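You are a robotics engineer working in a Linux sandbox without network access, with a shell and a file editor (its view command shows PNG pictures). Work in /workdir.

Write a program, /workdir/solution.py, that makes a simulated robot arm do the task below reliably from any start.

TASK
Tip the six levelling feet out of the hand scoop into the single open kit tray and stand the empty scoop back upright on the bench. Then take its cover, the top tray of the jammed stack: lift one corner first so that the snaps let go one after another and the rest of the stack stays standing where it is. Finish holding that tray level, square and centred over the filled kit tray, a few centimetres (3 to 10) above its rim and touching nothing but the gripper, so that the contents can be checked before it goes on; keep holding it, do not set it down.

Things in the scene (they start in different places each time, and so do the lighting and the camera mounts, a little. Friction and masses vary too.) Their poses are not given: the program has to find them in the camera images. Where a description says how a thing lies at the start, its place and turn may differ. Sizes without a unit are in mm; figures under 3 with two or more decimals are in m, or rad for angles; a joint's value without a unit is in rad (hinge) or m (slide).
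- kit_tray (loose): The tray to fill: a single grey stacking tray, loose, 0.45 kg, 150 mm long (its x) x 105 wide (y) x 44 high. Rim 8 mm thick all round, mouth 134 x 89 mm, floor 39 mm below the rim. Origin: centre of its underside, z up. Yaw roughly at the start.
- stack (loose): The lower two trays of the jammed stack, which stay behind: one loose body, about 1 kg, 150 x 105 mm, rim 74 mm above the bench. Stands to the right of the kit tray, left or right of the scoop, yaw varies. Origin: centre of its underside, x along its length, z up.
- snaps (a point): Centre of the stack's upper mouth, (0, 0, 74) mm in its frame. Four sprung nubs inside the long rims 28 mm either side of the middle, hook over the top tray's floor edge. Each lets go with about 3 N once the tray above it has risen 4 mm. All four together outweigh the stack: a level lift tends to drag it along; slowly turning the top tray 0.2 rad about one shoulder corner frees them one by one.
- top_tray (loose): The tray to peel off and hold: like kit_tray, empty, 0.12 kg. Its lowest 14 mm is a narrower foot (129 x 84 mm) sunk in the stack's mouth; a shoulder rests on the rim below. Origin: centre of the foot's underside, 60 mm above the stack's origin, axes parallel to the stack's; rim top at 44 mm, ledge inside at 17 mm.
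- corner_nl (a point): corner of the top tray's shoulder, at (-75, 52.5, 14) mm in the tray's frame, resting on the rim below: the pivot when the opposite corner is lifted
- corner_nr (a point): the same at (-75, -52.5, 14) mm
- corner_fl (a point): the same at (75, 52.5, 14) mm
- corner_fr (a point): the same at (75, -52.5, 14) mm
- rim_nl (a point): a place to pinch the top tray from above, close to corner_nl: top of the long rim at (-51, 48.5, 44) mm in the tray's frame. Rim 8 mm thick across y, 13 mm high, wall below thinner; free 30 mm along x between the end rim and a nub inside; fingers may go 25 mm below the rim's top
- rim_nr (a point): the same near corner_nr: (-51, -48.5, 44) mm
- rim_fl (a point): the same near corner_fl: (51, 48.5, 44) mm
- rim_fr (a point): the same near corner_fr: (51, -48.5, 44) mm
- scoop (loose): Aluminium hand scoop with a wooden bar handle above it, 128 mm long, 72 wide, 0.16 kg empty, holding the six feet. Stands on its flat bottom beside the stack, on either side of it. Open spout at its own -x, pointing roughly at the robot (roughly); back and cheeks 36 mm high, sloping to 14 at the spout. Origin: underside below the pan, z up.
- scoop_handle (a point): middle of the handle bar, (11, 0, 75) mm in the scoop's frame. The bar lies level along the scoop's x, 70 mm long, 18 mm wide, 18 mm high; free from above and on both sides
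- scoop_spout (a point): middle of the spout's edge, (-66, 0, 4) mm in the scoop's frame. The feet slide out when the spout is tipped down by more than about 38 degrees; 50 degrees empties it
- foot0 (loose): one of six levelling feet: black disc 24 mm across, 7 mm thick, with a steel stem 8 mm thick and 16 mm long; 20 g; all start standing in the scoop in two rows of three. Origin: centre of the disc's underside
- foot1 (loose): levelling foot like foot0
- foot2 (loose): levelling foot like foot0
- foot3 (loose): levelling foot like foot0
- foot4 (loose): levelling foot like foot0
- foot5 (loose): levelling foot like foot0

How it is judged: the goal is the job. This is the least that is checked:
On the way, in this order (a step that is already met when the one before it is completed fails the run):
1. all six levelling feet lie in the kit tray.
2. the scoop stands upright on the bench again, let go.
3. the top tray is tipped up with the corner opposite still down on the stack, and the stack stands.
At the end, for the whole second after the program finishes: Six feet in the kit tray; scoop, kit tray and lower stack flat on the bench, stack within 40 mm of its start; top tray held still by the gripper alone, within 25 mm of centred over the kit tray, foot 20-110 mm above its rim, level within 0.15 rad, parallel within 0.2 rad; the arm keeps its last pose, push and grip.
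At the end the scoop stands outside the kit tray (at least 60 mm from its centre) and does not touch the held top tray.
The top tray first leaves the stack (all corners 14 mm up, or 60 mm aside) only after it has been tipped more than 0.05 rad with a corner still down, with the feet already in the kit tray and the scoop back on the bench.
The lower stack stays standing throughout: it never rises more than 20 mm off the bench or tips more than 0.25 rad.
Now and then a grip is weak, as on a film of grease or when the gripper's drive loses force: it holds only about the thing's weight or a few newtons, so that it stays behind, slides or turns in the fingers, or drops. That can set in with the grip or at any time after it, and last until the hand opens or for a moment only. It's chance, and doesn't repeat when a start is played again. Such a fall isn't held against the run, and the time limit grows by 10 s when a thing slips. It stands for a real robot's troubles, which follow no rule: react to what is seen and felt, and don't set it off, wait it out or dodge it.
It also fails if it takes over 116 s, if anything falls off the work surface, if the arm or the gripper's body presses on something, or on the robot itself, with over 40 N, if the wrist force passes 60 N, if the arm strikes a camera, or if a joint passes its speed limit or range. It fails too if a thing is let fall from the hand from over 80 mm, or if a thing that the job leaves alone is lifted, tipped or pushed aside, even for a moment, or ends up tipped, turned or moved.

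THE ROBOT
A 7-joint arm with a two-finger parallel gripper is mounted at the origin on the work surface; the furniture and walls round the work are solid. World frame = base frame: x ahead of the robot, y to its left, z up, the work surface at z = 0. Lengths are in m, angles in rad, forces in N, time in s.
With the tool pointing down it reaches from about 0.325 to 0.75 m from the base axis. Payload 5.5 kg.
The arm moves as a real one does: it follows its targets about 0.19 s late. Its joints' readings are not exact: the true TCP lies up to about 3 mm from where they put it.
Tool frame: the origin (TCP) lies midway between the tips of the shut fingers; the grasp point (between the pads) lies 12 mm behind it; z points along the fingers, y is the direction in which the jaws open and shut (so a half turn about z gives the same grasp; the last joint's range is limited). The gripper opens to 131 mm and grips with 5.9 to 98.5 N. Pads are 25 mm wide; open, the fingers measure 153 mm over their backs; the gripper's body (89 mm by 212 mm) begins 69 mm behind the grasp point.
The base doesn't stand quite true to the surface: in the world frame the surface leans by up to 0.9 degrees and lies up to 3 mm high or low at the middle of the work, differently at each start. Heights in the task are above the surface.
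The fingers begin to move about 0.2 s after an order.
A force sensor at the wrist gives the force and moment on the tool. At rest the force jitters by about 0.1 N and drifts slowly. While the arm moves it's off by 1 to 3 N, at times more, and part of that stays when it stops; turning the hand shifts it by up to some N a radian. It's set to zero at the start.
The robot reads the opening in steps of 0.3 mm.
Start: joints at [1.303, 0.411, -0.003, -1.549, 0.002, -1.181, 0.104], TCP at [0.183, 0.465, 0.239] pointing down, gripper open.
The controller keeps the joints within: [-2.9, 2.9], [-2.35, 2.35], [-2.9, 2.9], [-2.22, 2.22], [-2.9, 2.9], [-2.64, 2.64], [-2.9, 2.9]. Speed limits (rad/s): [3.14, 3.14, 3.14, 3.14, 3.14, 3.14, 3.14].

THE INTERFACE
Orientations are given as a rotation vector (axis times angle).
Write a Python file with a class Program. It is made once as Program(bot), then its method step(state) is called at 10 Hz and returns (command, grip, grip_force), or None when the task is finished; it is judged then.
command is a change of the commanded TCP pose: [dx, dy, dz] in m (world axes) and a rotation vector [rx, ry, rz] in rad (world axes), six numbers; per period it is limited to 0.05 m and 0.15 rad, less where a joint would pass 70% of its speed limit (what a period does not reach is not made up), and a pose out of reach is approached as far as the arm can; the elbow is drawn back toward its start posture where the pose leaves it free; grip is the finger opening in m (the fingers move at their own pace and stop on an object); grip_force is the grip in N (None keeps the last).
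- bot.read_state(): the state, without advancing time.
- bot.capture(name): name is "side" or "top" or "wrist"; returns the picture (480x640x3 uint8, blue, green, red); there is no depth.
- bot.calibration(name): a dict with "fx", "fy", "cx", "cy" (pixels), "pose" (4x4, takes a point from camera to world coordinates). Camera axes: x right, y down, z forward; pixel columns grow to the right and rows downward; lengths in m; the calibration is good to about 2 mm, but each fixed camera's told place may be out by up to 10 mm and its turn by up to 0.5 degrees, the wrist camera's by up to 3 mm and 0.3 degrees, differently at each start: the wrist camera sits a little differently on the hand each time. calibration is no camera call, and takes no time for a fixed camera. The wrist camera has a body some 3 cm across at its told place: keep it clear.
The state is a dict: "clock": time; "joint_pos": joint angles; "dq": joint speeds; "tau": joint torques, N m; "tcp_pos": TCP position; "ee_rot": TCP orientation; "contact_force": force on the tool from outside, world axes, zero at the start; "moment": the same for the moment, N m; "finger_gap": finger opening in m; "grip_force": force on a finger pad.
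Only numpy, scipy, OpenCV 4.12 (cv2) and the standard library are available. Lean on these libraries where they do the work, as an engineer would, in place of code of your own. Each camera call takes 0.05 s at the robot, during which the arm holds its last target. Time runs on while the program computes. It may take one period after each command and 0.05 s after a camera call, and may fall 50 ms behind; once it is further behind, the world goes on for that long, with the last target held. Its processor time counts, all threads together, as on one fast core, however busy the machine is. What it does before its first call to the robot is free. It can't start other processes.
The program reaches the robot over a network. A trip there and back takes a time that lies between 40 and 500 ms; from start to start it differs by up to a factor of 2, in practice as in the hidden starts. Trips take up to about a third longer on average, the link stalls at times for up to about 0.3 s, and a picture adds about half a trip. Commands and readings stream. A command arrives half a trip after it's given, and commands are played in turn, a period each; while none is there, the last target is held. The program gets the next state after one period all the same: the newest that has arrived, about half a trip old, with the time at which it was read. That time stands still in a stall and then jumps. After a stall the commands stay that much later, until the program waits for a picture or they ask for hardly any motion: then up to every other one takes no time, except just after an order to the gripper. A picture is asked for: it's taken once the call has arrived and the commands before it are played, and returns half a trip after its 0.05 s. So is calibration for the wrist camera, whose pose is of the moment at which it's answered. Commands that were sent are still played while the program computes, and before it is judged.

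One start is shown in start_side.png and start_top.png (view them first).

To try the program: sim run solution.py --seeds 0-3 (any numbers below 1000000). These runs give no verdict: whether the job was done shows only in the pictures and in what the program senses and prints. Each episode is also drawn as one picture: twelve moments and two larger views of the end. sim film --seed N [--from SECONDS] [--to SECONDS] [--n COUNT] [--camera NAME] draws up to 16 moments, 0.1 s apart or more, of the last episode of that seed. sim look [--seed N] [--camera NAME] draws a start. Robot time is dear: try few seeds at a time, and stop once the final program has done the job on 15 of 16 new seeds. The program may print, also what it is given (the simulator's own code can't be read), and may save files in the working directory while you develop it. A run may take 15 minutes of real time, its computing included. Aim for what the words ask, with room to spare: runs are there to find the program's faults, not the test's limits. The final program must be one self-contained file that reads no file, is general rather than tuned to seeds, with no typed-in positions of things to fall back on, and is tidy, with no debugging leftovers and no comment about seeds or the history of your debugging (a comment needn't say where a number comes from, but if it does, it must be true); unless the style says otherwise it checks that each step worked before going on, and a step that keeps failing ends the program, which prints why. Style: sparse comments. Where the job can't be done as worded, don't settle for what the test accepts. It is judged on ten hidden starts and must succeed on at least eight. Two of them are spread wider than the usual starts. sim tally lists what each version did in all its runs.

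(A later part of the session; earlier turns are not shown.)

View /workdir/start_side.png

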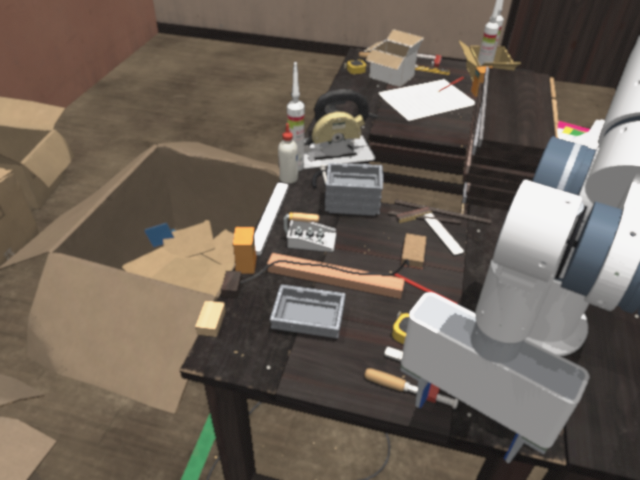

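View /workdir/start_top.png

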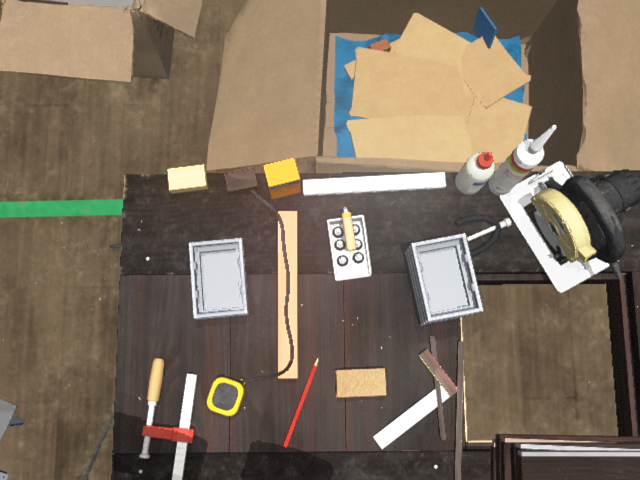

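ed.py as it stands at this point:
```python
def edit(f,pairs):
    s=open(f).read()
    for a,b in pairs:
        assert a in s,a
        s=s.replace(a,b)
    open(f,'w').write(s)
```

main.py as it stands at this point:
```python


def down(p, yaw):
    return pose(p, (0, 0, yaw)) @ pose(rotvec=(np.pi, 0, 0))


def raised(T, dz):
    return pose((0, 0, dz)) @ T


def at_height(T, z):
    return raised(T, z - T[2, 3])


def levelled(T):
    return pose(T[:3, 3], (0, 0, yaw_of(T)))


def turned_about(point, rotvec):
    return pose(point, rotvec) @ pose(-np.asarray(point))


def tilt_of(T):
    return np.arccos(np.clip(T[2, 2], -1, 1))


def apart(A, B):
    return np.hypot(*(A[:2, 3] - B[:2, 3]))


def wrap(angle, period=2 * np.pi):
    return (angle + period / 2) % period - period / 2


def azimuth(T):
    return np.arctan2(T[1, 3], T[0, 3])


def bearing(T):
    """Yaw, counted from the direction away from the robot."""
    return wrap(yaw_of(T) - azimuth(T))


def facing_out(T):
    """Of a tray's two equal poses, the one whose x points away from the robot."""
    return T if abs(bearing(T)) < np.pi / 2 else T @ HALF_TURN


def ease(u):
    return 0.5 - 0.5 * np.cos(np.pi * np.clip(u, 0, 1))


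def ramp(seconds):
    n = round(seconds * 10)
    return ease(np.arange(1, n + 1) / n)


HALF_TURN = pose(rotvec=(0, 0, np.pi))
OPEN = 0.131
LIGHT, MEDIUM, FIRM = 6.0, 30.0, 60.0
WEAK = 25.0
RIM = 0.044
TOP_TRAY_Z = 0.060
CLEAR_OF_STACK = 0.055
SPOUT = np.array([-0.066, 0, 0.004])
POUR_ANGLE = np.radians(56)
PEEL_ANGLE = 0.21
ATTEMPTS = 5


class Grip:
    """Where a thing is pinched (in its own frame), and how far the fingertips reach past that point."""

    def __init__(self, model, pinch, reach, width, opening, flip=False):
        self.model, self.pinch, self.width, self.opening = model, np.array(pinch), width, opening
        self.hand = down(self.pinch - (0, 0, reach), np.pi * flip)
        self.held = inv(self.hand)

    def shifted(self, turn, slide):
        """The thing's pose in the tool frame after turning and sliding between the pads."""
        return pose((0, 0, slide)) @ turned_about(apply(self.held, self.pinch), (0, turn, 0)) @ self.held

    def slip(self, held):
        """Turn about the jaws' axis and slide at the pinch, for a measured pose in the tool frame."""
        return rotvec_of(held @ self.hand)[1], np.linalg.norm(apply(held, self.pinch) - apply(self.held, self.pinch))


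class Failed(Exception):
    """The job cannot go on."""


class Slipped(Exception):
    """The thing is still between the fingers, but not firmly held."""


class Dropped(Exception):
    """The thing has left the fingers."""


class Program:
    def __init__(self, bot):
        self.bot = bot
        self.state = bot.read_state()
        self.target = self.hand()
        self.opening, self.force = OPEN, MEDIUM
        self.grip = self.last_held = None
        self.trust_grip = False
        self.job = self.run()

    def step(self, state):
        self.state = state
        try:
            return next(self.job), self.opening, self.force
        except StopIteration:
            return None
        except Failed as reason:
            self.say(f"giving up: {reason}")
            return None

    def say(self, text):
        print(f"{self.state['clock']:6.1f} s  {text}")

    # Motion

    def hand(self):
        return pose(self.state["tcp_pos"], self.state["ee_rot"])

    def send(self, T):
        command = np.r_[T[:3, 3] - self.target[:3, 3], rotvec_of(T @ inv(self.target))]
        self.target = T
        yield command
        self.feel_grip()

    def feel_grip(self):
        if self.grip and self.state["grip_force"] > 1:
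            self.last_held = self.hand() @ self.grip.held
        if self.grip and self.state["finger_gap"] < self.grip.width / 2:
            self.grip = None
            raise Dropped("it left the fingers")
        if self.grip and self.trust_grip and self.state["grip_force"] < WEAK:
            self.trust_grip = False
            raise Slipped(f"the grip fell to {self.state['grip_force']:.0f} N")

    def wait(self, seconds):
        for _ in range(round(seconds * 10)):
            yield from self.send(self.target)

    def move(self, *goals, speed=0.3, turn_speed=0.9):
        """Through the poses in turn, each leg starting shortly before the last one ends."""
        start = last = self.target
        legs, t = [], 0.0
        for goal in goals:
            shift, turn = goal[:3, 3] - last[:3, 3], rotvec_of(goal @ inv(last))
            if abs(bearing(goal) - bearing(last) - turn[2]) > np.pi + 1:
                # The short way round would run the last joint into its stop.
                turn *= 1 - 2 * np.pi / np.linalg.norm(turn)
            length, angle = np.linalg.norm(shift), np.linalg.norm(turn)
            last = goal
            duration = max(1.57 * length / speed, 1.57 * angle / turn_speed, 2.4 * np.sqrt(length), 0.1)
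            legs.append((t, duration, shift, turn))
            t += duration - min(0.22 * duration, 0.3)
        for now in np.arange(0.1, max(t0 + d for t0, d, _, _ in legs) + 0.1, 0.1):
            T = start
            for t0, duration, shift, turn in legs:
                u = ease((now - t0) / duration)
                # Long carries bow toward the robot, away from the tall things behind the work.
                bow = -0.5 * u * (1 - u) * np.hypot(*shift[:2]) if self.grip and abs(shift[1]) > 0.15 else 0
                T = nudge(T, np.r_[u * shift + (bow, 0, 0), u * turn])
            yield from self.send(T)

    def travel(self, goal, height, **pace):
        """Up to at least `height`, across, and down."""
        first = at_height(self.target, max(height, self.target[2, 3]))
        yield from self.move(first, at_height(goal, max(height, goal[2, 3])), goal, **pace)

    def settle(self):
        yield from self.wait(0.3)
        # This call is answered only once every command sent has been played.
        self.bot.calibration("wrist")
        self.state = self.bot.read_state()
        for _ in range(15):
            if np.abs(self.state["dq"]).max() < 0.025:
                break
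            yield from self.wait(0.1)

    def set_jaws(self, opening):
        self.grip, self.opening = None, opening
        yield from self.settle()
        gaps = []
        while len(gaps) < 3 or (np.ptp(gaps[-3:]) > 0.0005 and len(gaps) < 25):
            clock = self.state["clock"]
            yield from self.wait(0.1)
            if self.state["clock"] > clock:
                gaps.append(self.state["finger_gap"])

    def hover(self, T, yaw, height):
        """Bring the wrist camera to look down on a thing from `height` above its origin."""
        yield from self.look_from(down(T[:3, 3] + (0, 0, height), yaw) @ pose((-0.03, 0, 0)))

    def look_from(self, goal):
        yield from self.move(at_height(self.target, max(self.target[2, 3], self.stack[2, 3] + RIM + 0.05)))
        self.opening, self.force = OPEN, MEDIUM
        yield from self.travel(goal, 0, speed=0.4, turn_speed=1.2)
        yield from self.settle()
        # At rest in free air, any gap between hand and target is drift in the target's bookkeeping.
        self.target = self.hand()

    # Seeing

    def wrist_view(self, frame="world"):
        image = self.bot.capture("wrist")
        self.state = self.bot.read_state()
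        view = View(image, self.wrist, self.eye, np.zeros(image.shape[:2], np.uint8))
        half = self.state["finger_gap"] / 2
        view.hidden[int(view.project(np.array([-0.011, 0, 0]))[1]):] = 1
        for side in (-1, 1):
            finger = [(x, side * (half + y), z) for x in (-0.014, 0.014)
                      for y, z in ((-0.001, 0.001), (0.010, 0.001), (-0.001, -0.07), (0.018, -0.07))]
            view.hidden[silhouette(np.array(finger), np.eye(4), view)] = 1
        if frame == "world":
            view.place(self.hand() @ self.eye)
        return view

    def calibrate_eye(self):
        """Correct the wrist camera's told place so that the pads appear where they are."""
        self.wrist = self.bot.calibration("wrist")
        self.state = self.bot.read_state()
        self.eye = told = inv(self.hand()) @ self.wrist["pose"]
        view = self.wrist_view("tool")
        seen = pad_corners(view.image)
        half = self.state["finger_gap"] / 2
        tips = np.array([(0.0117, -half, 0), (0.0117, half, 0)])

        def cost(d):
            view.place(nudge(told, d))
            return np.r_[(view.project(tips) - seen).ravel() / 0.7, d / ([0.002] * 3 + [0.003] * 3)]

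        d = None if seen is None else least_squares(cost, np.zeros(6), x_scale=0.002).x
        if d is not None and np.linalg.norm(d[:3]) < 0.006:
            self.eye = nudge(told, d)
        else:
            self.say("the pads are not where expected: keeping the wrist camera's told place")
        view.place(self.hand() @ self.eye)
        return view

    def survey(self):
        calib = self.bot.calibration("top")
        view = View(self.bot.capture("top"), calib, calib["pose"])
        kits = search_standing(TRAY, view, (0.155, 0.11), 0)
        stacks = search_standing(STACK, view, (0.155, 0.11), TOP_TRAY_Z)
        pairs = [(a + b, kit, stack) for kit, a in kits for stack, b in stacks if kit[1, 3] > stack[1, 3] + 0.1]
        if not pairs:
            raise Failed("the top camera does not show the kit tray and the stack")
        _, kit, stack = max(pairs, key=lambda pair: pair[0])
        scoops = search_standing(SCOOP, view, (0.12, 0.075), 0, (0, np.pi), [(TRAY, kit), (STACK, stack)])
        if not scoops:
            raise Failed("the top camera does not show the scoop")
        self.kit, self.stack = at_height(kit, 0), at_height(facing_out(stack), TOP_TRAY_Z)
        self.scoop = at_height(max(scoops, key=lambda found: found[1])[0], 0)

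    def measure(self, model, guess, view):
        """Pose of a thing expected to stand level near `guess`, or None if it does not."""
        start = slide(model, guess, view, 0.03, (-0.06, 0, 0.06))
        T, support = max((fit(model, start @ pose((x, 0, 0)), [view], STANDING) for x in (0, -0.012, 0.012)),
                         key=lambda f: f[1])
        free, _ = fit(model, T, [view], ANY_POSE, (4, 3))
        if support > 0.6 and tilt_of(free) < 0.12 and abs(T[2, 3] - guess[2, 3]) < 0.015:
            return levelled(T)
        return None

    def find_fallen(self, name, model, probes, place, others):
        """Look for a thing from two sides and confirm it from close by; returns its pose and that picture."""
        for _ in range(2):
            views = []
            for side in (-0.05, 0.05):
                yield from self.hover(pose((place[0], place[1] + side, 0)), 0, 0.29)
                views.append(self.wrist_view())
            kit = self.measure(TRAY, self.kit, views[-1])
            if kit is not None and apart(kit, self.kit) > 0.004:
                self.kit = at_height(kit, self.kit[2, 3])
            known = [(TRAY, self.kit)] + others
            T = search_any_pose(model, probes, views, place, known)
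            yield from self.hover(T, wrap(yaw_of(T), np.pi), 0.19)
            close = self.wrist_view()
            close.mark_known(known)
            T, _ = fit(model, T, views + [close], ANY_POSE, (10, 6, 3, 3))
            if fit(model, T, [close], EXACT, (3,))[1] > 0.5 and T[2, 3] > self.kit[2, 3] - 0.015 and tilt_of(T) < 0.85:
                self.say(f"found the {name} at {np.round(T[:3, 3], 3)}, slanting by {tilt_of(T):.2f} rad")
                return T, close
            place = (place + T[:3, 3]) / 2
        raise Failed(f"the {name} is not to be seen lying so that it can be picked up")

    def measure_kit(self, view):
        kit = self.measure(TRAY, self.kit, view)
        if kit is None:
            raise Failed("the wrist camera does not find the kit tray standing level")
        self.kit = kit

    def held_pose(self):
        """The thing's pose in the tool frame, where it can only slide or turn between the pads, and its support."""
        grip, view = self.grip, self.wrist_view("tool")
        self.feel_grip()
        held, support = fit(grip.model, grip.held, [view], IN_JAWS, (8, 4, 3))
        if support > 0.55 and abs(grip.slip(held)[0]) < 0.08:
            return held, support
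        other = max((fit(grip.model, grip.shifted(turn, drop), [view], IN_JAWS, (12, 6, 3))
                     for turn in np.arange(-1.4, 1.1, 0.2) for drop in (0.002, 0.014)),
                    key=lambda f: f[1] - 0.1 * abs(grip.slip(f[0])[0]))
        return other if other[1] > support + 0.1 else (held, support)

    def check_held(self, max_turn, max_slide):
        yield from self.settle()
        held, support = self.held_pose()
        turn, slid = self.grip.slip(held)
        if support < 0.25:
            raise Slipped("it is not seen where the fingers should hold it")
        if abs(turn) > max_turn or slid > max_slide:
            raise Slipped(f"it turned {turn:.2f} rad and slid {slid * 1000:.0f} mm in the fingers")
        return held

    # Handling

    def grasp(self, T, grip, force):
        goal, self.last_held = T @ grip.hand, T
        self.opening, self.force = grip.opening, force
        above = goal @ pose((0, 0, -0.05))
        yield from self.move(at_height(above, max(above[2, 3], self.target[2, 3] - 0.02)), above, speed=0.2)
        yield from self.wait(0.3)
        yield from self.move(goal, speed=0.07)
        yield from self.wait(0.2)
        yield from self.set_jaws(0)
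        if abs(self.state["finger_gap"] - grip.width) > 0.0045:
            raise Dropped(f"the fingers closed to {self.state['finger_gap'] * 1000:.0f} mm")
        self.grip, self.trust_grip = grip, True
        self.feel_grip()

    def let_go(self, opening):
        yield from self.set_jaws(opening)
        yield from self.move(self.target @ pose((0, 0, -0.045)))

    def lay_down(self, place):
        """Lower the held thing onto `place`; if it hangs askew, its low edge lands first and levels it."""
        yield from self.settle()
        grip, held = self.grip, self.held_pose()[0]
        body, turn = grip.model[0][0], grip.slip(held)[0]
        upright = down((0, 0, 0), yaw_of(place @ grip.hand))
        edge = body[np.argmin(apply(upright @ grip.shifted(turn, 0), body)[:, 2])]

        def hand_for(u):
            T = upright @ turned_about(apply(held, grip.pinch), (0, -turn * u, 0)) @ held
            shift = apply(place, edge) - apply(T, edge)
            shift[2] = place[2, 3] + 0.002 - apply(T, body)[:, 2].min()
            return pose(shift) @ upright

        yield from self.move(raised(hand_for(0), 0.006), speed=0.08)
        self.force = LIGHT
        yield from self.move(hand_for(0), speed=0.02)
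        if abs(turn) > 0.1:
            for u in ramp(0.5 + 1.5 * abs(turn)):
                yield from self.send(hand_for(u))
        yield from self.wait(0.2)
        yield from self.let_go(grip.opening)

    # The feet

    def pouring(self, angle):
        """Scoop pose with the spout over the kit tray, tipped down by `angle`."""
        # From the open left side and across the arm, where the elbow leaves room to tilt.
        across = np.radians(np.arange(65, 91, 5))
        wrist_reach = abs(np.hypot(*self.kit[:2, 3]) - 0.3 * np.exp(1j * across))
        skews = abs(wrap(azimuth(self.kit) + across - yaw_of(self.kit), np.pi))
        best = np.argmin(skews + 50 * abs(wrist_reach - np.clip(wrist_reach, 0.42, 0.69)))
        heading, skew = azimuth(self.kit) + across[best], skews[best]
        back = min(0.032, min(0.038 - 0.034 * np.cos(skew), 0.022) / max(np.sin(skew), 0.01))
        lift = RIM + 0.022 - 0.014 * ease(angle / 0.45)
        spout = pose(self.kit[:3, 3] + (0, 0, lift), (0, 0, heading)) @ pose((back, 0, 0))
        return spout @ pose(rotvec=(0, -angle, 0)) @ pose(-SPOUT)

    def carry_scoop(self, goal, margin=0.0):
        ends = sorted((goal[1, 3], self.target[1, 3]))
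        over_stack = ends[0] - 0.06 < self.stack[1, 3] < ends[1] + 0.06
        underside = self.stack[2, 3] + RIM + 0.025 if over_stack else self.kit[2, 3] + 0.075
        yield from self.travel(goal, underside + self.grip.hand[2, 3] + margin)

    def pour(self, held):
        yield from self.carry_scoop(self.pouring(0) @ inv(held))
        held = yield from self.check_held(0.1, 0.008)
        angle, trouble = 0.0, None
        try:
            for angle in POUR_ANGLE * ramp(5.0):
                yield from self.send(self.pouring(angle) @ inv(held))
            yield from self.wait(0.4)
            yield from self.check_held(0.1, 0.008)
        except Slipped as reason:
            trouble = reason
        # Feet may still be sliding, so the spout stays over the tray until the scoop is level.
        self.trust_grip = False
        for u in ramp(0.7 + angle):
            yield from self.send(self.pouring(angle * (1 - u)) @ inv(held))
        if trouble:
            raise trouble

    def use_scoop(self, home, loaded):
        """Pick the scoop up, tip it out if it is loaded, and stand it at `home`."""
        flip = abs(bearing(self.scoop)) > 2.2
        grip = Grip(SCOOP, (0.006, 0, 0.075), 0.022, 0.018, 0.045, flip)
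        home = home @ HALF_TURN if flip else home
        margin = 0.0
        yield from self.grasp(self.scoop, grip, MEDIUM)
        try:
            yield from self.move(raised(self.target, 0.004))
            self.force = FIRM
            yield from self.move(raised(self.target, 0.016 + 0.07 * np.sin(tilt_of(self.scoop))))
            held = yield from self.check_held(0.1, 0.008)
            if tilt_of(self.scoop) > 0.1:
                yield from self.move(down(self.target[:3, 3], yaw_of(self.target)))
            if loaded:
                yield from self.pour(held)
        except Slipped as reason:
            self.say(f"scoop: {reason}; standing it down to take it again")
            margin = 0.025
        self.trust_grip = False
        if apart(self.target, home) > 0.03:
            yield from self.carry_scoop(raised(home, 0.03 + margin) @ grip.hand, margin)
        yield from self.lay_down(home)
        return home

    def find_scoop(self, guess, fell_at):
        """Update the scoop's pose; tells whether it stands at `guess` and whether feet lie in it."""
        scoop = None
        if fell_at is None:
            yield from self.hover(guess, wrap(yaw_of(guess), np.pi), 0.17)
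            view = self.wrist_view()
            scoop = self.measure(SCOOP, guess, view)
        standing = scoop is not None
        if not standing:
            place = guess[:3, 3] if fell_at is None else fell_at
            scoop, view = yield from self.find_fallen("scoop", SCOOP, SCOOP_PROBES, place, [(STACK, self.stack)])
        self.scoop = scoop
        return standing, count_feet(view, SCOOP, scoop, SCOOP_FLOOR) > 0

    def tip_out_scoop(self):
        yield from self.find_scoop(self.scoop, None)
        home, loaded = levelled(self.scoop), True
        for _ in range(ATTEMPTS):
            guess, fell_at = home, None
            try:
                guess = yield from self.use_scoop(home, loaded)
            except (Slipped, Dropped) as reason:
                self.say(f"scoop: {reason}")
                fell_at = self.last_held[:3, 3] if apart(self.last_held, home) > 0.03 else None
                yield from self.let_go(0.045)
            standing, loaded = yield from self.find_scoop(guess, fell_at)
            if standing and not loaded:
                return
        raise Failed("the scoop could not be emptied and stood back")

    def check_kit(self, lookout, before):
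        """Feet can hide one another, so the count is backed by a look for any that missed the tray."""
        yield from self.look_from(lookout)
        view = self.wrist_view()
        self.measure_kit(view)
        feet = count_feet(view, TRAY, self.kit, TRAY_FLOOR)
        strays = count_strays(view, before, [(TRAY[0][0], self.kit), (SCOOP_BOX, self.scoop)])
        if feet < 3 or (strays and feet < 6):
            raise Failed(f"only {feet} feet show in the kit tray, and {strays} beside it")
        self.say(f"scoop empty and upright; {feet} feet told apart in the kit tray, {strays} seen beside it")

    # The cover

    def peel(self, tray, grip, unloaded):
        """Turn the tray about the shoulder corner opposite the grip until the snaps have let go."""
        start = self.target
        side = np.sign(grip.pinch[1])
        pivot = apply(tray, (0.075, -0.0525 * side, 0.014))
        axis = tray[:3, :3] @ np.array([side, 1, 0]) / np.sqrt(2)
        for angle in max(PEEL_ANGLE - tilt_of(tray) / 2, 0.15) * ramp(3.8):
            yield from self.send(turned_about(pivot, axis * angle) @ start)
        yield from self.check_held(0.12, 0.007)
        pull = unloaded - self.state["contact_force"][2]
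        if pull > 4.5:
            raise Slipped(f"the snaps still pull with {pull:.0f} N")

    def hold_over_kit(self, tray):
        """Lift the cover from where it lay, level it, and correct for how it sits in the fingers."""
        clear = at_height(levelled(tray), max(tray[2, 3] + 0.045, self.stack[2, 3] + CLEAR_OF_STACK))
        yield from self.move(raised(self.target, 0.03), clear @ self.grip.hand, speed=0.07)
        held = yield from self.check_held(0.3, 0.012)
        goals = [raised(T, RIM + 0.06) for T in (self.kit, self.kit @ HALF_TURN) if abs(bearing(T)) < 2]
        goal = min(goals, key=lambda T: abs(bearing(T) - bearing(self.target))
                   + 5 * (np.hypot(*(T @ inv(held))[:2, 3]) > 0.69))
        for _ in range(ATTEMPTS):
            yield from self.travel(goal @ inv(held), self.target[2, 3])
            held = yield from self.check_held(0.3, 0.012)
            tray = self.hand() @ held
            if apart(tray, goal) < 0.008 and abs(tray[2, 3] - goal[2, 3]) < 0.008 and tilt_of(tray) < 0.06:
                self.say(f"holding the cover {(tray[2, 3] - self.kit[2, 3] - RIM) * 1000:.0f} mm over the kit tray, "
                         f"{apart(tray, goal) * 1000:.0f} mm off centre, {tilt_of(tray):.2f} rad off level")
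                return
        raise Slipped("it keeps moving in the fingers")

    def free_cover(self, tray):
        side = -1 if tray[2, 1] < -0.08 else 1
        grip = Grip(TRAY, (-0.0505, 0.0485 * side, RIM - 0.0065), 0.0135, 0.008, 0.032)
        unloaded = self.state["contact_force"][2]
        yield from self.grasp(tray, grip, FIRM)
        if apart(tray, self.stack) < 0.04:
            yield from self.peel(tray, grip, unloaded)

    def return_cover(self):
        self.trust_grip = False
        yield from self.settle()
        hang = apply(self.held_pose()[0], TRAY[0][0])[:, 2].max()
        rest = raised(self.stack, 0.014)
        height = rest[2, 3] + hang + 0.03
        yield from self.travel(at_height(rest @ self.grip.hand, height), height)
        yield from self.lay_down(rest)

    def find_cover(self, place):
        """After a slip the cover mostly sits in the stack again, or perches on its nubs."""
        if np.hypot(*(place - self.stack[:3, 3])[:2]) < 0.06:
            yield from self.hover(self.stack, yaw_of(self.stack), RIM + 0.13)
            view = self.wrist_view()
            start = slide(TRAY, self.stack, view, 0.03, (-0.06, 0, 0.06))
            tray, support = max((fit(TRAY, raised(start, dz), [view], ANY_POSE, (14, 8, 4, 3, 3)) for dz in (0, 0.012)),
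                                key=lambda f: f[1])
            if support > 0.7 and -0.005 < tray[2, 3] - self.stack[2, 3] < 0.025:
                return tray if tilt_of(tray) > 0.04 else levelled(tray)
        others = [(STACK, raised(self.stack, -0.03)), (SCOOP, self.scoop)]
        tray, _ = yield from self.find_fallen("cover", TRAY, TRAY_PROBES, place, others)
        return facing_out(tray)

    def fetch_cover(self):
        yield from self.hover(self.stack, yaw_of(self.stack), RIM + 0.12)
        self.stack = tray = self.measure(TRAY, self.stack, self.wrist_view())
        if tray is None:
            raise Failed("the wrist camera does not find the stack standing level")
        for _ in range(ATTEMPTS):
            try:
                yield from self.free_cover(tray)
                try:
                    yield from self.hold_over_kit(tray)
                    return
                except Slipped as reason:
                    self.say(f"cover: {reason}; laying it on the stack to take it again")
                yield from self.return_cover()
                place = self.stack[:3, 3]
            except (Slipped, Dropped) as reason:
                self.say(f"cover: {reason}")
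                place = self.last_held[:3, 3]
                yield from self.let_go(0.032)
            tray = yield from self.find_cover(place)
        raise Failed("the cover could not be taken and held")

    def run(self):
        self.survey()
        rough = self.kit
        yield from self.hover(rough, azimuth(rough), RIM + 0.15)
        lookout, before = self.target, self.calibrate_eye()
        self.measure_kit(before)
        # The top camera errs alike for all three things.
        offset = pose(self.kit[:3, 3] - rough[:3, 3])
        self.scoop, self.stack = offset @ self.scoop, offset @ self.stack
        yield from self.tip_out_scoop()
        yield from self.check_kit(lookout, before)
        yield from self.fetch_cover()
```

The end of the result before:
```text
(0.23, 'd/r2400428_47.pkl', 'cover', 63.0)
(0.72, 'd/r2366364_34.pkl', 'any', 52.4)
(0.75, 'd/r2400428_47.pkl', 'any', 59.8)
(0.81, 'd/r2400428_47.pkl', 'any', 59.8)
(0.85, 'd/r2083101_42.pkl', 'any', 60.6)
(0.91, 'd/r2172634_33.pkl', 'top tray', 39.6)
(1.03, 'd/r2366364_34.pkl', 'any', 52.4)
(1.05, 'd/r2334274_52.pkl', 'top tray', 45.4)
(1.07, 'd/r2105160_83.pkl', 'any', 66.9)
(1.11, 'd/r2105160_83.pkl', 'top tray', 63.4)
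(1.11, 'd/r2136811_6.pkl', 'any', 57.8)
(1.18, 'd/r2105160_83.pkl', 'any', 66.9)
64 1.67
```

```bash
cd /workdir; python3 - <<'E'
from ed import edit
edit('main.py',[
('''        tray, _ = yield from self.find_fallen("cover", TRAY, TRAY_PROBES, place, others)
''','''        tray, view = yield from self.find_fallen("cover", TRAY, TRAY_PROBES, place, others)
        if wall_contrast(view, tray) < 0.45:
            raise Failed("the cover has landed upside down")
'''),
("bow = -0.5 * u","bow = -0.3 * u"),
])
E
cat vis.py main.py > solution.py; python3 -m pyflakes solution.py 2>&1 | head; awk 'length>120' solution.py; wc -l solution.py; cat solution.py
```

```text
934 solution.py
"""Tip the feet from the scoop into the kit tray, peel the top tray off the stack, and hold it over the kit."""
import cv2
import numpy as np
from scipy.optimize import differential_evolution, least_squares
from scipy.spatial.transform import Rotation as Rot

cv2.setNumThreads(1)
inv = np.linalg.inv


def pose(p=(0, 0, 0), rotvec=(0, 0, 0)):
    T = np.eye(4)
    T[:3, :3] = cv2.Rodrigues(np.array(rotvec, float))[0]
    T[:3, 3] = p
    return T


def apply(T, pts):
    return np.asarray(pts) @ T[:3, :3].T + T[:3, 3]


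def rotvec_of(T):
    return Rot.from_matrix(T[:3, :3]).as_rotvec()


def yaw_of(T):
    return np.arctan2(T[1, 0], T[0, 0])


def slab(x0, x1, half_y, *heights):
    return [(x, y, z) for x in (x0, x1) for y in (-half_y, half_y) for z in heights]


# A model is a list of convex parts: (corner points, +1 if greyer than what lies round it, else -1).
TRAY = [(np.array(slab(-74.6, 74.6, 52.1, 32, 42.5) + slab(-64.5, 64.5, 42, 0)) / 1000, 1)]
STACK = [(np.array(slab(-74.6, 74.6, 52.1, -46, 42.5)) / 1000, 1)]
PAN = np.array(slab(-66, 50, 36, 0) + slab(-66, -65.5, 36.5, 14) + slab(12, 51, 36.5, 36)) / 1000
BAR = np.array(slab(-20, 50, 8.7, 70, 80) + slab(-22, 50, 5, 66.5, 83.5)) / 1000
SCOOP = [(PAN, 1), (BAR, -1)]
SCOOP_BOX = np.array(slab(-70, 75, 40, 0, 85)) / 1000
TRAY_FLOOR = np.array(slab(-64, 64, 42, 17)) / 1000
SCOOP_FLOOR = np.array(slab(-61, 46, 31, 8)) / 1000

# How far a fit may stray from its first guess: three shifts and three turns.
FLAT = np.array([0.05, 0.05, 0.004, 0.001, 0.001, 0.5])
STANDING = np.array([0.03, 0.03, 0.02, 0.01, 0.01, 0.2])
ANY_POSE = np.array([0.03, 0.03, 0.03, 0.3, 0.3, 0.3])
EXACT = np.array([0.001, 0.001, 0.001, 0.01, 0.01, 0.01])
IN_JAWS = np.array([0.006, 0.001, 0.02, 0.01, 0.3, 0.01])


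class View:
    def __init__(self, image, calib, camera_pose, hidden=None):
        self.image, self.hidden, self.known = image, hidden, None
        self.place(camera_pose)
        self.f = np.array([calib["fx"], calib["fy"]])
        self.c = np.array([calib["cx"], calib["cy"]])
        smooth = cv2.GaussianBlur(image.astype(np.float32), (0, 0), 0.8) + 8
        self.blue = np.ascontiguousarray(smooth[..., 0])
        self.red = smooth[..., 2]
        self.tint = np.log(self.blue / self.red)
        # High on grey plastic and aluminium, low on the bench and on wood, lit or in shadow.
        light = np.log(self.blue / 120)
        self.grey = np.minimum(light, 0.3 * light) + 2.5 * np.clip(self.tint, -0.3, 0.05)

    def place(self, camera_pose):
        self.pose, self.to_camera = camera_pose, inv(camera_pose)

    def project(self, pts):
        q = apply(self.to_camera, pts)
        return q[..., :2] / np.maximum(q[..., 2:], 0.01) * self.f + self.c

    def on_plane(self, px, z):
        ray = self.pose[:3, :3] @ np.r_[(np.asarray(px) - self.c) / self.f, 1]
        return self.pose[:3, 3] + ray * (z - self.pose[2, 3]) / ray[2]

    def sample(self, channel, px):
        px = np.atleast_2d(px).astype(np.float32)
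        px = px if px.ndim == 3 else px[None]
        return cv2.remap(channel, px, None, cv2.INTER_LINEAR, borderMode=cv2.BORDER_REPLICATE)

    def mark_known(self, things):
        """Note the grey that other things, at known poses, account for."""
        covered = np.any([silhouette(model[0][0], T, self, 2) for model, T in things], axis=0)
        self.known = (covered & (self.grey > -0.5)).astype(np.uint8)

    def sees(self, px):
        ok = np.all((px > 3) & (px < (636, 476)), axis=-1)
        if self.hidden is not None:
            ok &= self.sample(self.hidden, px).reshape(ok.shape) == 0
        return ok


def outline(model, T, view, spacing=5):
    """Visible silhouette: model points, their pixels, and the image direction away from grey."""
    pts, normals, signs, hulls = [], [], [], []
    for corners, sign in model:
        px = view.project(apply(T, corners))
        order = cv2.convexHull(px.astype(np.float32), returnPoints=False).ravel()
        hulls.append(px[order].astype(np.float32))
        for a, b in zip(order, np.roll(order, -1)):
            d = px[b] - px[a]
            length = np.hypot(*d)
            n = int(min(length, 600) / spacing)
            if n < 2:
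                continue
            u = (np.arange(n)[:, None] + 0.5) / n
            pts.append(corners[a] + u * (corners[b] - corners[a]))
            normals.append(np.tile(sign * np.array([d[1], -d[0]]) / length, (n, 1)))
            signs.append(np.full(n, sign))
    if not pts:
        return np.zeros((0, 3)), np.zeros((0, 2)), np.zeros((0, 2))
    pts, normals, signs = np.vstack(pts), np.vstack(normals), np.concatenate(signs)
    px = view.project(apply(T, pts))
    keep = view.sees(px)
    if view.known is not None:
        # Grey on grey shows no edge.
        keep &= (signs < 0) | (view.sample(view.known, px + 4 * normals)[0] == 0)
    if len(hulls) == 2:
        # The pan's edge is lost behind the bar, and the bar shows well only against the pan.
        for i in np.flatnonzero(keep):
            other = hulls[1] if signs[i] > 0 else hulls[0]
            depth = cv2.pointPolygonTest(other, tuple(map(float, px[i])), True)
            keep[i] = depth < -4 if signs[i] > 0 else depth > 3
    return pts[keep], px[keep], normals[keep]


def find_edges(view, px, normals, reach):
    """Offset along each normal to the best step down in greyness, and whether there is one."""
    offsets = np.arange(-reach - 3, reach + 4)
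    line = px[:, None] + offsets[:, None] * normals[:, None]
    grey, blue = view.sample(view.grey, line), view.sample(view.blue, line)
    step = (grey[:, :-4] - grey[:, 4:]) * view.sees(line)[:, 2:-2]
    nearness = 1 - 0.4 * (offsets[2:-2] / (reach + 1)) ** 2
    best = 1 + np.argmax((np.minimum(step, 1.2) * nearness + 0.2 * step)[:, 1:-1], axis=1)
    rows = np.arange(len(px))[:, None]
    window = best[:, None] + 2 + np.arange(-3, 3)
    drop = np.maximum(blue[rows, window] - blue[rows, window + 1], 0) ** 2 + 1e-3
    found = (drop * (offsets[window] + 0.5)).sum(1) / drop.sum(1)
    return found, step[rows[:, 0], best] > 0.3


def nudge(T, d):
    out = pose(rotvec=d[3:]) @ T
    out[:3, 3] = T[:3, 3] + d[:3]
    return out


def fit(model, start, views, sigma, reaches=(12, 6, 3, 3)):
    """Refine a pose, held to `start` by the spreads `sigma`; also the share of outline confirmed."""
    d, T = np.zeros(6), start
    for reach in reaches:
        matches = []
        for view in views:
            pts, px, normals = outline(model, T, view)
            if len(pts) < 12:
                continue
            found, ok = find_edges(view, px, normals, reach)
            matches.append((view, pts[ok], normals[ok], (px + found[:, None] * normals)[ok], len(pts)))
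        if not matches:
            return start, 0.0

        def misses(d):
            moved = nudge(start, d)
            return np.concatenate([((v.project(apply(moved, p)) - e) * n).sum(1) for v, p, n, e, _ in matches])

        scale = max(reach / 3, 0.8)

        def cost(d):
            r = misses(d) / scale
            return np.r_[np.sign(r) * np.sqrt(np.log1p(r * r)) * 0.5, d / sigma]

        d = least_squares(cost, d, x_scale=[0.002] * 3 + [0.02] * 3, max_nfev=8, ftol=1e-3).x
        T = nudge(start, d)
    return T, (np.abs(misses(d)) < 1.5).sum() / sum(m[-1] for m in matches)


def slide(model, T, view, radius, turns=(0,)):
    """Coarse search over shifts across the picture and turns about the vertical."""
    gx = cv2.Sobel(view.grey, cv2.CV_32F, 1, 0, ksize=5, scale=1 / 64)
    gy = cv2.Sobel(view.grey, cv2.CV_32F, 0, 1, ksize=5, scale=1 / 64)
    depth = apply(view.to_camera, T[:3, 3])[2]
    r = int(radius * view.f[0] / depth)
    steps = np.arange(-r, r + 1, max(1, min(2, r // 10)))
    shifts = np.stack(np.meshgrid(steps, steps), -1).reshape(-1, 2)
    best = (-1, T)
    for turn in turns:
        turned = nudge(T, [0, 0, 0, 0, 0, turn])
        _, px, normals = outline(model, turned, view, spacing=8)
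        if len(px) < 8:
            continue
        at = px + shifts[:, None]
        edge = -(view.sample(gx, at) * normals[:, 0] + view.sample(gy, at) * normals[:, 1])
        score = (np.clip(edge, 0, 0.4) * view.sees(at)).mean(1)
        if score.max() > best[0]:
            middle = apply(turned, model[0][0].mean(0))
            moved = view.on_plane(view.project(middle) + shifts[score.argmax()], middle[2])
            best = (score.max(), nudge(turned, np.r_[moved - middle, 0, 0, 0]))
    return best[1]


def grey_patches(view, size, taken):
    """Places and yaws, within the arm's reach, of grey rectangles of about this size."""
    cell, level = 0.004, 0.04
    xs, ys = np.arange(0.2, 0.82, cell), np.arange(-0.55, 0.55, cell)
    grid = np.stack([*np.meshgrid(xs, ys), np.full((len(ys), len(xs)), level)], -1)
    grey = np.clip((view.grey + 0.7) / 0.6, 0, 1)
    for model, T in taken:
        grey[silhouette(model[0][0], T, view, 2)] = 0
    grey = view.sample(grey, view.project(grid))
    u, v = np.meshgrid(*[np.arange(-30, 31) * cell] * 2)
    yaws = np.arange(-np.pi / 2, np.pi / 2, np.pi / 18)
    scores = []
    for yaw in yaws:
        outside = np.maximum(abs(u * np.cos(yaw) + v * np.sin(yaw)) - size[0] / 2,
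                             abs(v * np.cos(yaw) - u * np.sin(yaw)) - size[1] / 2)
        body, ring = outside < 0, (outside > 0.002) & (outside < 0.018)
        scores.append(cv2.filter2D(grey, -1, (body / body.sum() - ring / ring.sum()).astype(np.float32)))
    scores = np.array(scores) * (abs(np.linalg.norm(grid[..., :2], axis=-1) - 0.54) < 0.22)
    for _ in range(12):
        turn, row, column = np.unravel_index(scores.argmax(), scores.shape)
        if scores[turn, row, column] < 0.2:
            return
        yield grid[row, column], yaws[turn]
        alike = np.cos(2 * (yaws - yaws[turn])) > 0
        scores[alike[:, None, None] & (np.linalg.norm(grid - grid[row, column], axis=-1) < 0.05)] = 0


def search_standing(model, view, size, z, turns=(0,), taken=()):
    """Likely poses, each with its support, of a model standing at height z in the top camera's picture."""
    found = []
    for p, yaw in grey_patches(view, size, taken):
        for turn in turns:
            T = slide(model, pose((p[0], p[1], z), (0, 0, yaw + turn)), view, 0.03, (-0.1, 0, 0.1))
            found.append(fit(model, T, [view], FLAT, (4, 2)))
    return [(T, support) for T, support in found
            if support > 0.45 and view.sees(view.project(apply(T, model[0][0]))).all()]


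def silhouette(corners, T, view, grow=0):
    mask = np.zeros(view.blue.shape, np.uint8)
    hull = cv2.convexHull(np.round(view.project(apply(T, corners))).astype(np.int32))
    cv2.fillConvexPoly(mask, hull, 1)
    if grow:
        cv2.polylines(mask, [hull], True, 1, 2 * grow)
    return mask > 0


def count_feet(view, model, T, floor):
    """How many 24 mm circles it takes to cover what is black on a vessel's floor."""
    inside = silhouette(floor, T, view) & (view.hidden == 0)
    for corners, _ in model[1:]:
        inside &= ~silhouette(corners, T, view, 3)
    if inside.sum() < 500:
        return 0
    around = silhouette(model[0][0], T, view, 25) & ~silhouette(model[0][0], T, view, 4)
    bench, vessel = np.median(view.blue[around]), np.percentile(view.blue[inside], 35)
    black = (inside & (view.blue < min(bench + 0.25 * (vessel - bench), 1.3 * bench + 5))).astype(np.float32)
    black = cv2.morphologyEx(black, cv2.MORPH_OPEN, np.ones((2, 2)))
    x, y, w, h = cv2.boundingRect(inside.astype(np.uint8))
    black = black[y:y + h, x:x + w].copy()
    radius = round(0.0125 * view.f[0] / apply(view.to_camera, apply(T, floor.mean(0)))[2])
    disc = cv2.getStructuringElement(cv2.MORPH_ELLIPSE, (2 * radius + 1,) * 2).astype(np.float32)
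    for count in range(6):
        _, share, _, centre = cv2.minMaxLoc(cv2.filter2D(black, -1, disc / disc.sum(), borderType=cv2.BORDER_CONSTANT))
        if share < 0.1:
            return count
        cv2.circle(black, centre, radius + 2, 0, -1)
    return 6


def pad_corners(image):
    """The corner of each pad's tip nearest the camera, in a wrist picture with the jaws wide open."""
    top, zoom = 250, 3
    strip = cv2.resize(image[top:350].astype(np.float32), None, fx=zoom, fy=zoom)
    blue = cv2.morphologyEx(strip[..., 0] - strip[..., 2], cv2.MORPH_CLOSE, np.ones((9, 9)))
    corners = []
    for inward, first in ((1, 80 * zoom), (-1, 440 * zoom)):
        part = blue[:, first:first + 120 * zoom]
        level = 0.25 * np.percentile(part, 92)
        n, labels, stats, _ = cv2.connectedComponentsWithStats((part > max(level, 8)).astype(np.uint8))
        if n < 2:
            return None
        v, u = np.nonzero(labels == 1 + stats[1:, cv2.CC_STAT_AREA].argmax())
        rows = np.arange(v.min() + 4 * zoom, min(v.min() + 40 * zoom, v.max()))
        if len(rows) < 20 * zoom:
            return None
        edge = np.polyfit(rows, [inward * np.max(inward * u[v == row]) for row in rows], 1)
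        corners.append((np.array([first + np.polyval(edge, v.min()), v.min()]) + 0.5) / zoom + (-0.5, top - 0.5))
    return np.array(corners)


def rectangle(x0, x1, half_y, z, n=6):
    """Points round a level rectangle."""
    xs, ys = np.linspace(x0, x1, n + 2), np.linspace(-half_y, half_y, n)[1:-1]
    return [(x, y, z) for x in xs for y in (-half_y, half_y)] + [(x, y, z) for x in (x0, x1) for y in ys]


def cheeks(grow):
    return [(x, y, np.interp(x, (-66, 12), (14, 36))) for x, y, _ in rectangle(-66 - grow, 51 + grow, 36 + grow, 0)]


# Probes for a thing seen from above: (points, what they should or should not look like, weight).
TRAY_PROBES = [(rectangle(-71, 71, 48, 42) + rectangle(-40, 40, 25, 5, 3), "grey", 1),
               (rectangle(-82, 82, 59, 36), "grey", -1)]
SCOOP_PROBES = [(cheeks(-4), "grey", 1), (cheeks(7), "grey", -1),
                (rectangle(-18, 48, 4, 78, 3), "wood", 1.5), (rectangle(-29, 59, 14, 75, 4), "wood", -1.5)]


def search_any_pose(model, probes, views, place, known):
    """Pose of a thing lying anywhere near `place`, at any slant."""
    maps = []
    for view in views:
        looks = {"grey": np.clip((view.grey + 0.7) / 0.4, 0, 1),
                 "wood": np.clip((-view.tint - 0.12) / 0.2, 0, 1) * np.clip((view.red - 80) / 40, 0, 1)}
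        view.mark_known(known)
        looks["grey"][view.known > 0] = 0.6
        for look in looks.values():
            look[view.hidden > 0] = look[[0, -1]] = look[:, [0, -1]] = 0.5
        maps.append({name: cv2.GaussianBlur(look, (0, 0), 2.5) for name, look in looks.items()})
    probes = [(np.array(pts) / 1000, name, weight / len(views)) for pts, name, weight in probes]

    def cost(x):
        p, turn = x[:3].T[:, None], Rot.from_euler("xyz", x[3:].T).as_matrix().transpose(0, 2, 1)
        return -sum(weight * view.sample(looks[name], view.project(p + pts @ turn)).mean(1)
                    for pts, name, weight in probes for view, looks in zip(views, maps))

    def search(middle, span, size):
< truncated lines 330-639 >
...confirm it from close by; returns its pose and that picture."""
        for _ in range(2):
            views = []
            for side in (-0.05, 0.05):
                yield from self.hover(pose((place[0], place[1] + side, 0)), 0, 0.29)
                views.append(self.wrist_view())
            kit = self.measure(TRAY, self.kit, views[-1])
            if kit is not None and apart(kit, self.kit) > 0.004:
                self.kit = at_height(kit, self.kit[2, 3])
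            known = [(TRAY, self.kit)] + others
            T = search_any_pose(model, probes, views, place, known)
            yield from self.hover(T, wrap(yaw_of(T), np.pi), 0.19)
            close = self.wrist_view()
            close.mark_known(known)
            T, _ = fit(model, T, views + [close], ANY_POSE, (10, 6, 3, 3))
            if fit(model, T, [close], EXACT, (3,))[1] > 0.5 and T[2, 3] > self.kit[2, 3] - 0.015 and tilt_of(T) < 0.85:
                self.say(f"found the {name} at {np.round(T[:3, 3], 3)}, slanting by {tilt_of(T):.2f} rad")
                return T, close
            place = (place + T[:3, 3]) / 2
        raise Failed(f"the {name} is not to be seen lying so that it can be picked up")

    def measure_kit(self, view):
        kit = self.measure(TRAY, self.kit, view)
        if kit is None:
            raise Failed("the wrist camera does not find the kit tray standing level")
        self.kit = kit

    def held_pose(self):
        """The thing's pose in the tool frame, where it can only slide or turn between the pads, and its support."""
        grip, view = self.grip, self.wrist_view("tool")
        self.feel_grip()
        held, support = fit(grip.model, grip.held, [view], IN_JAWS, (8, 4, 3))
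        if support > 0.55 and abs(grip.slip(held)[0]) < 0.08:
            return held, support
        other = max((fit(grip.model, grip.shifted(turn, drop), [view], IN_JAWS, (12, 6, 3))
                     for turn in np.arange(-1.4, 1.1, 0.2) for drop in (0.002, 0.014)),
                    key=lambda f: f[1] - 0.1 * abs(grip.slip(f[0])[0]))
        return other if other[1] > support + 0.1 else (held, support)

    def check_held(self, max_turn, max_slide):
        yield from self.settle()
        held, support = self.held_pose()
        turn, slid = self.grip.slip(held)
        if support < 0.25:
            raise Slipped("it is not seen where the fingers should hold it")
        if abs(turn) > max_turn or slid > max_slide:
            raise Slipped(f"it turned {turn:.2f} rad and slid {slid * 1000:.0f} mm in the fingers")
        return held

    # Handling

    def grasp(self, T, grip, force):
        goal, self.last_held = T @ grip.hand, T
        self.opening, self.force = grip.opening, force
        above = goal @ pose((0, 0, -0.05))
        yield from self.move(at_height(above, max(above[2, 3], self.target[2, 3] - 0.02)), above, speed=0.2)
        yield from self.wait(0.3)
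        yield from self.move(goal, speed=0.07)
        yield from self.wait(0.2)
        yield from self.set_jaws(0)
        if abs(self.state["finger_gap"] - grip.width) > 0.0045:
            raise Dropped(f"the fingers closed to {self.state['finger_gap'] * 1000:.0f} mm")
        self.grip, self.trust_grip = grip, True
        self.feel_grip()

    def let_go(self, opening):
        yield from self.set_jaws(opening)
        yield from self.move(self.target @ pose((0, 0, -0.045)))

    def lay_down(self, place):
        """Lower the held thing onto `place`; if it hangs askew, its low edge lands first and levels it."""
        yield from self.settle()
        grip, held = self.grip, self.held_pose()[0]
        body, turn = grip.model[0][0], grip.slip(held)[0]
        upright = down((0, 0, 0), yaw_of(place @ grip.hand))
        edge = body[np.argmin(apply(upright @ grip.shifted(turn, 0), body)[:, 2])]

        def hand_for(u):
            T = upright @ turned_about(apply(held, grip.pinch), (0, -turn * u, 0)) @ held
            shift = apply(place, edge) - apply(T, edge)
            shift[2] = place[2, 3] + 0.002 - apply(T, body)[:, 2].min()
            return pose(shift) @ upright

        yield from self.move(raised(hand_for(0), 0.006), speed=0.08)
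        self.force = LIGHT
        yield from self.move(hand_for(0), speed=0.02)
        if abs(turn) > 0.1:
            for u in ramp(0.5 + 1.5 * abs(turn)):
                yield from self.send(hand_for(u))
        yield from self.wait(0.2)
        yield from self.let_go(grip.opening)

    # The feet

    def pouring(self, angle):
        """Scoop pose with the spout over the kit tray, tipped down by `angle`."""
        # From the open left side and across the arm, where the elbow leaves room to tilt.
        across = np.radians(np.arange(65, 91, 5))
        wrist_reach = abs(np.hypot(*self.kit[:2, 3]) - 0.3 * np.exp(1j * across))
        skews = abs(wrap(azimuth(self.kit) + across - yaw_of(self.kit), np.pi))
        best = np.argmin(skews + 50 * abs(wrist_reach - np.clip(wrist_reach, 0.42, 0.69)))
        heading, skew = azimuth(self.kit) + across[best], skews[best]
        back = min(0.032, min(0.038 - 0.034 * np.cos(skew), 0.022) / max(np.sin(skew), 0.01))
        lift = RIM + 0.022 - 0.014 * ease(angle / 0.45)
        spout = pose(self.kit[:3, 3] + (0, 0, lift), (0, 0, heading)) @ pose((back, 0, 0))
        return spout @ pose(rotvec=(0, -angle, 0)) @ pose(-SPOUT)

    def carry_scoop(self, goal, margin=0.0):
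        ends = sorted((goal[1, 3], self.target[1, 3]))
        over_stack = ends[0] - 0.06 < self.stack[1, 3] < ends[1] + 0.06
        underside = self.stack[2, 3] + RIM + 0.025 if over_stack else self.kit[2, 3] + 0.075
        yield from self.travel(goal, underside + self.grip.hand[2, 3] + margin)

    def pour(self, held):
        yield from self.carry_scoop(self.pouring(0) @ inv(held))
        held = yield from self.check_held(0.1, 0.008)
        angle, trouble = 0.0, None
        try:
            for angle in POUR_ANGLE * ramp(5.0):
                yield from self.send(self.pouring(angle) @ inv(held))
            yield from self.wait(0.4)
            yield from self.check_held(0.1, 0.008)
        except Slipped as reason:
            trouble = reason
        # Feet may still be sliding, so the spout stays over the tray until the scoop is level.
        self.trust_grip = False
        for u in ramp(0.7 + angle):
            yield from self.send(self.pouring(angle * (1 - u)) @ inv(held))
        if trouble:
            raise trouble

    def use_scoop(self, home, loaded):
        """Pick the scoop up, tip it out if it is loaded, and stand it at `home`."""
        flip = abs(bearing(self.scoop)) > 2.2
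        grip = Grip(SCOOP, (0.006, 0, 0.075), 0.022, 0.018, 0.045, flip)
        home = home @ HALF_TURN if flip else home
        margin = 0.0
        yield from self.grasp(self.scoop, grip, MEDIUM)
        try:
            yield from self.move(raised(self.target, 0.004))
            self.force = FIRM
            yield from self.move(raised(self.target, 0.016 + 0.07 * np.sin(tilt_of(self.scoop))))
            held = yield from self.check_held(0.1, 0.008)
            if tilt_of(self.scoop) > 0.1:
                yield from self.move(down(self.target[:3, 3], yaw_of(self.target)))
            if loaded:
                yield from self.pour(held)
        except Slipped as reason:
            self.say(f"scoop: {reason}; standing it down to take it again")
            margin = 0.025
        self.trust_grip = False
        if apart(self.target, home) > 0.03:
            yield from self.carry_scoop(raised(home, 0.03 + margin) @ grip.hand, margin)
        yield from self.lay_down(home)
        return home

    def find_scoop(self, guess, fell_at):
        """Update the scoop's pose; tells whether it stands at `guess` and whether feet lie in it."""
        scoop = None
        if fell_at is None:
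            yield from self.hover(guess, wrap(yaw_of(guess), np.pi), 0.17)
            view = self.wrist_view()
            scoop = self.measure(SCOOP, guess, view)
        standing = scoop is not None
        if not standing:
            place = guess[:3, 3] if fell_at is None else fell_at
            scoop, view = yield from self.find_fallen("scoop", SCOOP, SCOOP_PROBES, place, [(STACK, self.stack)])
        self.scoop = scoop
        return standing, count_feet(view, SCOOP, scoop, SCOOP_FLOOR) > 0

    def tip_out_scoop(self):
        yield from self.find_scoop(self.scoop, None)
        home, loaded = levelled(self.scoop), True
        for _ in range(ATTEMPTS):
            guess, fell_at = home, None
            try:
                guess = yield from self.use_scoop(home, loaded)
            except (Slipped, Dropped) as reason:
                self.say(f"scoop: {reason}")
                fell_at = self.last_held[:3, 3] if apart(self.last_held, home) > 0.03 else None
                yield from self.let_go(0.045)
            standing, loaded = yield from self.find_scoop(guess, fell_at)
            if standing and not loaded:
                return
        raise Failed("the scoop could not be emptied and stood back")

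    def check_kit(self, lookout, before):
        """Feet can hide one another, so the count is backed by a look for any that missed the tray."""
        yield from self.look_from(lookout)
        view = self.wrist_view()
        self.measure_kit(view)
        feet = count_feet(view, TRAY, self.kit, TRAY_FLOOR)
        strays = count_strays(view, before, [(TRAY[0][0], self.kit), (SCOOP_BOX, self.scoop)])
        if feet < 3 or (strays and feet < 6):
            raise Failed(f"only {feet} feet show in the kit tray, and {strays} beside it")
        self.say(f"scoop empty and upright; {feet} feet told apart in the kit tray, {strays} seen beside it")

    # The cover

    def peel(self, tray, grip, unloaded):
        """Turn the tray about the shoulder corner opposite the grip until the snaps have let go."""
        start = self.target
        side = np.sign(grip.pinch[1])
        pivot = apply(tray, (0.075, -0.0525 * side, 0.014))
        axis = tray[:3, :3] @ np.array([side, 1, 0]) / np.sqrt(2)
        for angle in max(PEEL_ANGLE - tilt_of(tray) / 2, 0.15) * ramp(3.8):
            yield from self.send(turned_about(pivot, axis * angle) @ start)
        yield from self.check_held(0.12, 0.007)
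        pull = unloaded - self.state["contact_force"][2]
        if pull > 4.5:
            raise Slipped(f"the snaps still pull with {pull:.0f} N")

    def hold_over_kit(self, tray):
        """Lift the cover from where it lay, level it, and correct for how it sits in the fingers."""
        clear = at_height(levelled(tray), max(tray[2, 3] + 0.045, self.stack[2, 3] + CLEAR_OF_STACK))
        yield from self.move(raised(self.target, 0.03), clear @ self.grip.hand, speed=0.07)
        held = yield from self.check_held(0.3, 0.012)
        goals = [raised(T, RIM + 0.06) for T in (self.kit, self.kit @ HALF_TURN) if abs(bearing(T)) < 2]
        goal = min(goals, key=lambda T: abs(bearing(T) - bearing(self.target))
                   + 5 * (np.hypot(*(T @ inv(held))[:2, 3]) > 0.69))
        for _ in range(ATTEMPTS):
            yield from self.travel(goal @ inv(held), self.target[2, 3])
            held = yield from self.check_held(0.3, 0.012)
            tray = self.hand() @ held
            if apart(tray, goal) < 0.008 and abs(tray[2, 3] - goal[2, 3]) < 0.008 and tilt_of(tray) < 0.06:
                self.say(f"holding the cover {(tray[2, 3] - self.kit[2, 3] - RIM) * 1000:.0f} mm over the kit tray, "
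                         f"{apart(tray, goal) * 1000:.0f} mm off centre, {tilt_of(tray):.2f} rad off level")
                return
        raise Slipped("it keeps moving in the fingers")

    def free_cover(self, tray):
        side = -1 if tray[2, 1] < -0.08 else 1
        grip = Grip(TRAY, (-0.0505, 0.0485 * side, RIM - 0.0065), 0.0135, 0.008, 0.032)
        unloaded = self.state["contact_force"][2]
        yield from self.grasp(tray, grip, FIRM)
        if apart(tray, self.stack) < 0.04:
            yield from self.peel(tray, grip, unloaded)

    def return_cover(self):
        self.trust_grip = False
        yield from self.settle()
        hang = apply(self.held_pose()[0], TRAY[0][0])[:, 2].max()
        rest = raised(self.stack, 0.014)
        height = rest[2, 3] + hang + 0.03
        yield from self.travel(at_height(rest @ self.grip.hand, height), height)
        yield from self.lay_down(rest)

    def find_cover(self, place):
        """After a slip the cover mostly sits in the stack again, or perches on its nubs."""
        if np.hypot(*(place - self.stack[:3, 3])[:2]) < 0.06:
            yield from self.hover(self.stack, yaw_of(self.stack), RIM + 0.13)
            view = self.wrist_view()
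            start = slide(TRAY, self.stack, view, 0.03, (-0.06, 0, 0.06))
            tray, support = max((fit(TRAY, raised(start, dz), [view], ANY_POSE, (14, 8, 4, 3, 3)) for dz in (0, 0.012)),
                                key=lambda f: f[1])
            if support > 0.7 and -0.005 < tray[2, 3] - self.stack[2, 3] < 0.025:
                return tray if tilt_of(tray) > 0.04 else levelled(tray)
        others = [(STACK, raised(self.stack, -0.03)), (SCOOP, self.scoop)]
        tray, view = yield from self.find_fallen("cover", TRAY, TRAY_PROBES, place, others)
        if wall_contrast(view, tray) < 0.45:
            raise Failed("the cover has landed upside down")
        return facing_out(tray)

    def fetch_cover(self):
        yield from self.hover(self.stack, yaw_of(self.stack), RIM + 0.12)
        self.stack = tray = self.measure(TRAY, self.stack, self.wrist_view())
        if tray is None:
            raise Failed("the wrist camera does not find the stack standing level")
        for _ in range(ATTEMPTS):
            try:
                yield from self.free_cover(tray)
                try:
                    yield from self.hold_over_kit(tray)
                    return
                except Slipped as reason:
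                    self.say(f"cover: {reason}; laying it on the stack to take it again")
                yield from self.return_cover()
                place = self.stack[:3, 3]
            except (Slipped, Dropped) as reason:
                self.say(f"cover: {reason}")
                place = self.last_held[:3, 3]
                yield from self.let_go(0.032)
            tray = yield from self.find_cover(place)
        raise Failed("the cover could not be taken and held")

    def run(self):
        self.survey()
        rough = self.kit
        yield from self.hover(rough, azimuth(rough), RIM + 0.15)
        lookout, before = self.target, self.calibrate_eye()
        self.measure_kit(before)
        # The top camera errs alike for all three things.
        offset = pose(self.kit[:3, 3] - rough[:3, 3])
        self.scoop, self.stack = offset @ self.scoop, offset @ self.stack
        yield from self.tip_out_scoop()
        yield from self.check_kit(lookout, before)
        yield from self.fetch_cover()
```

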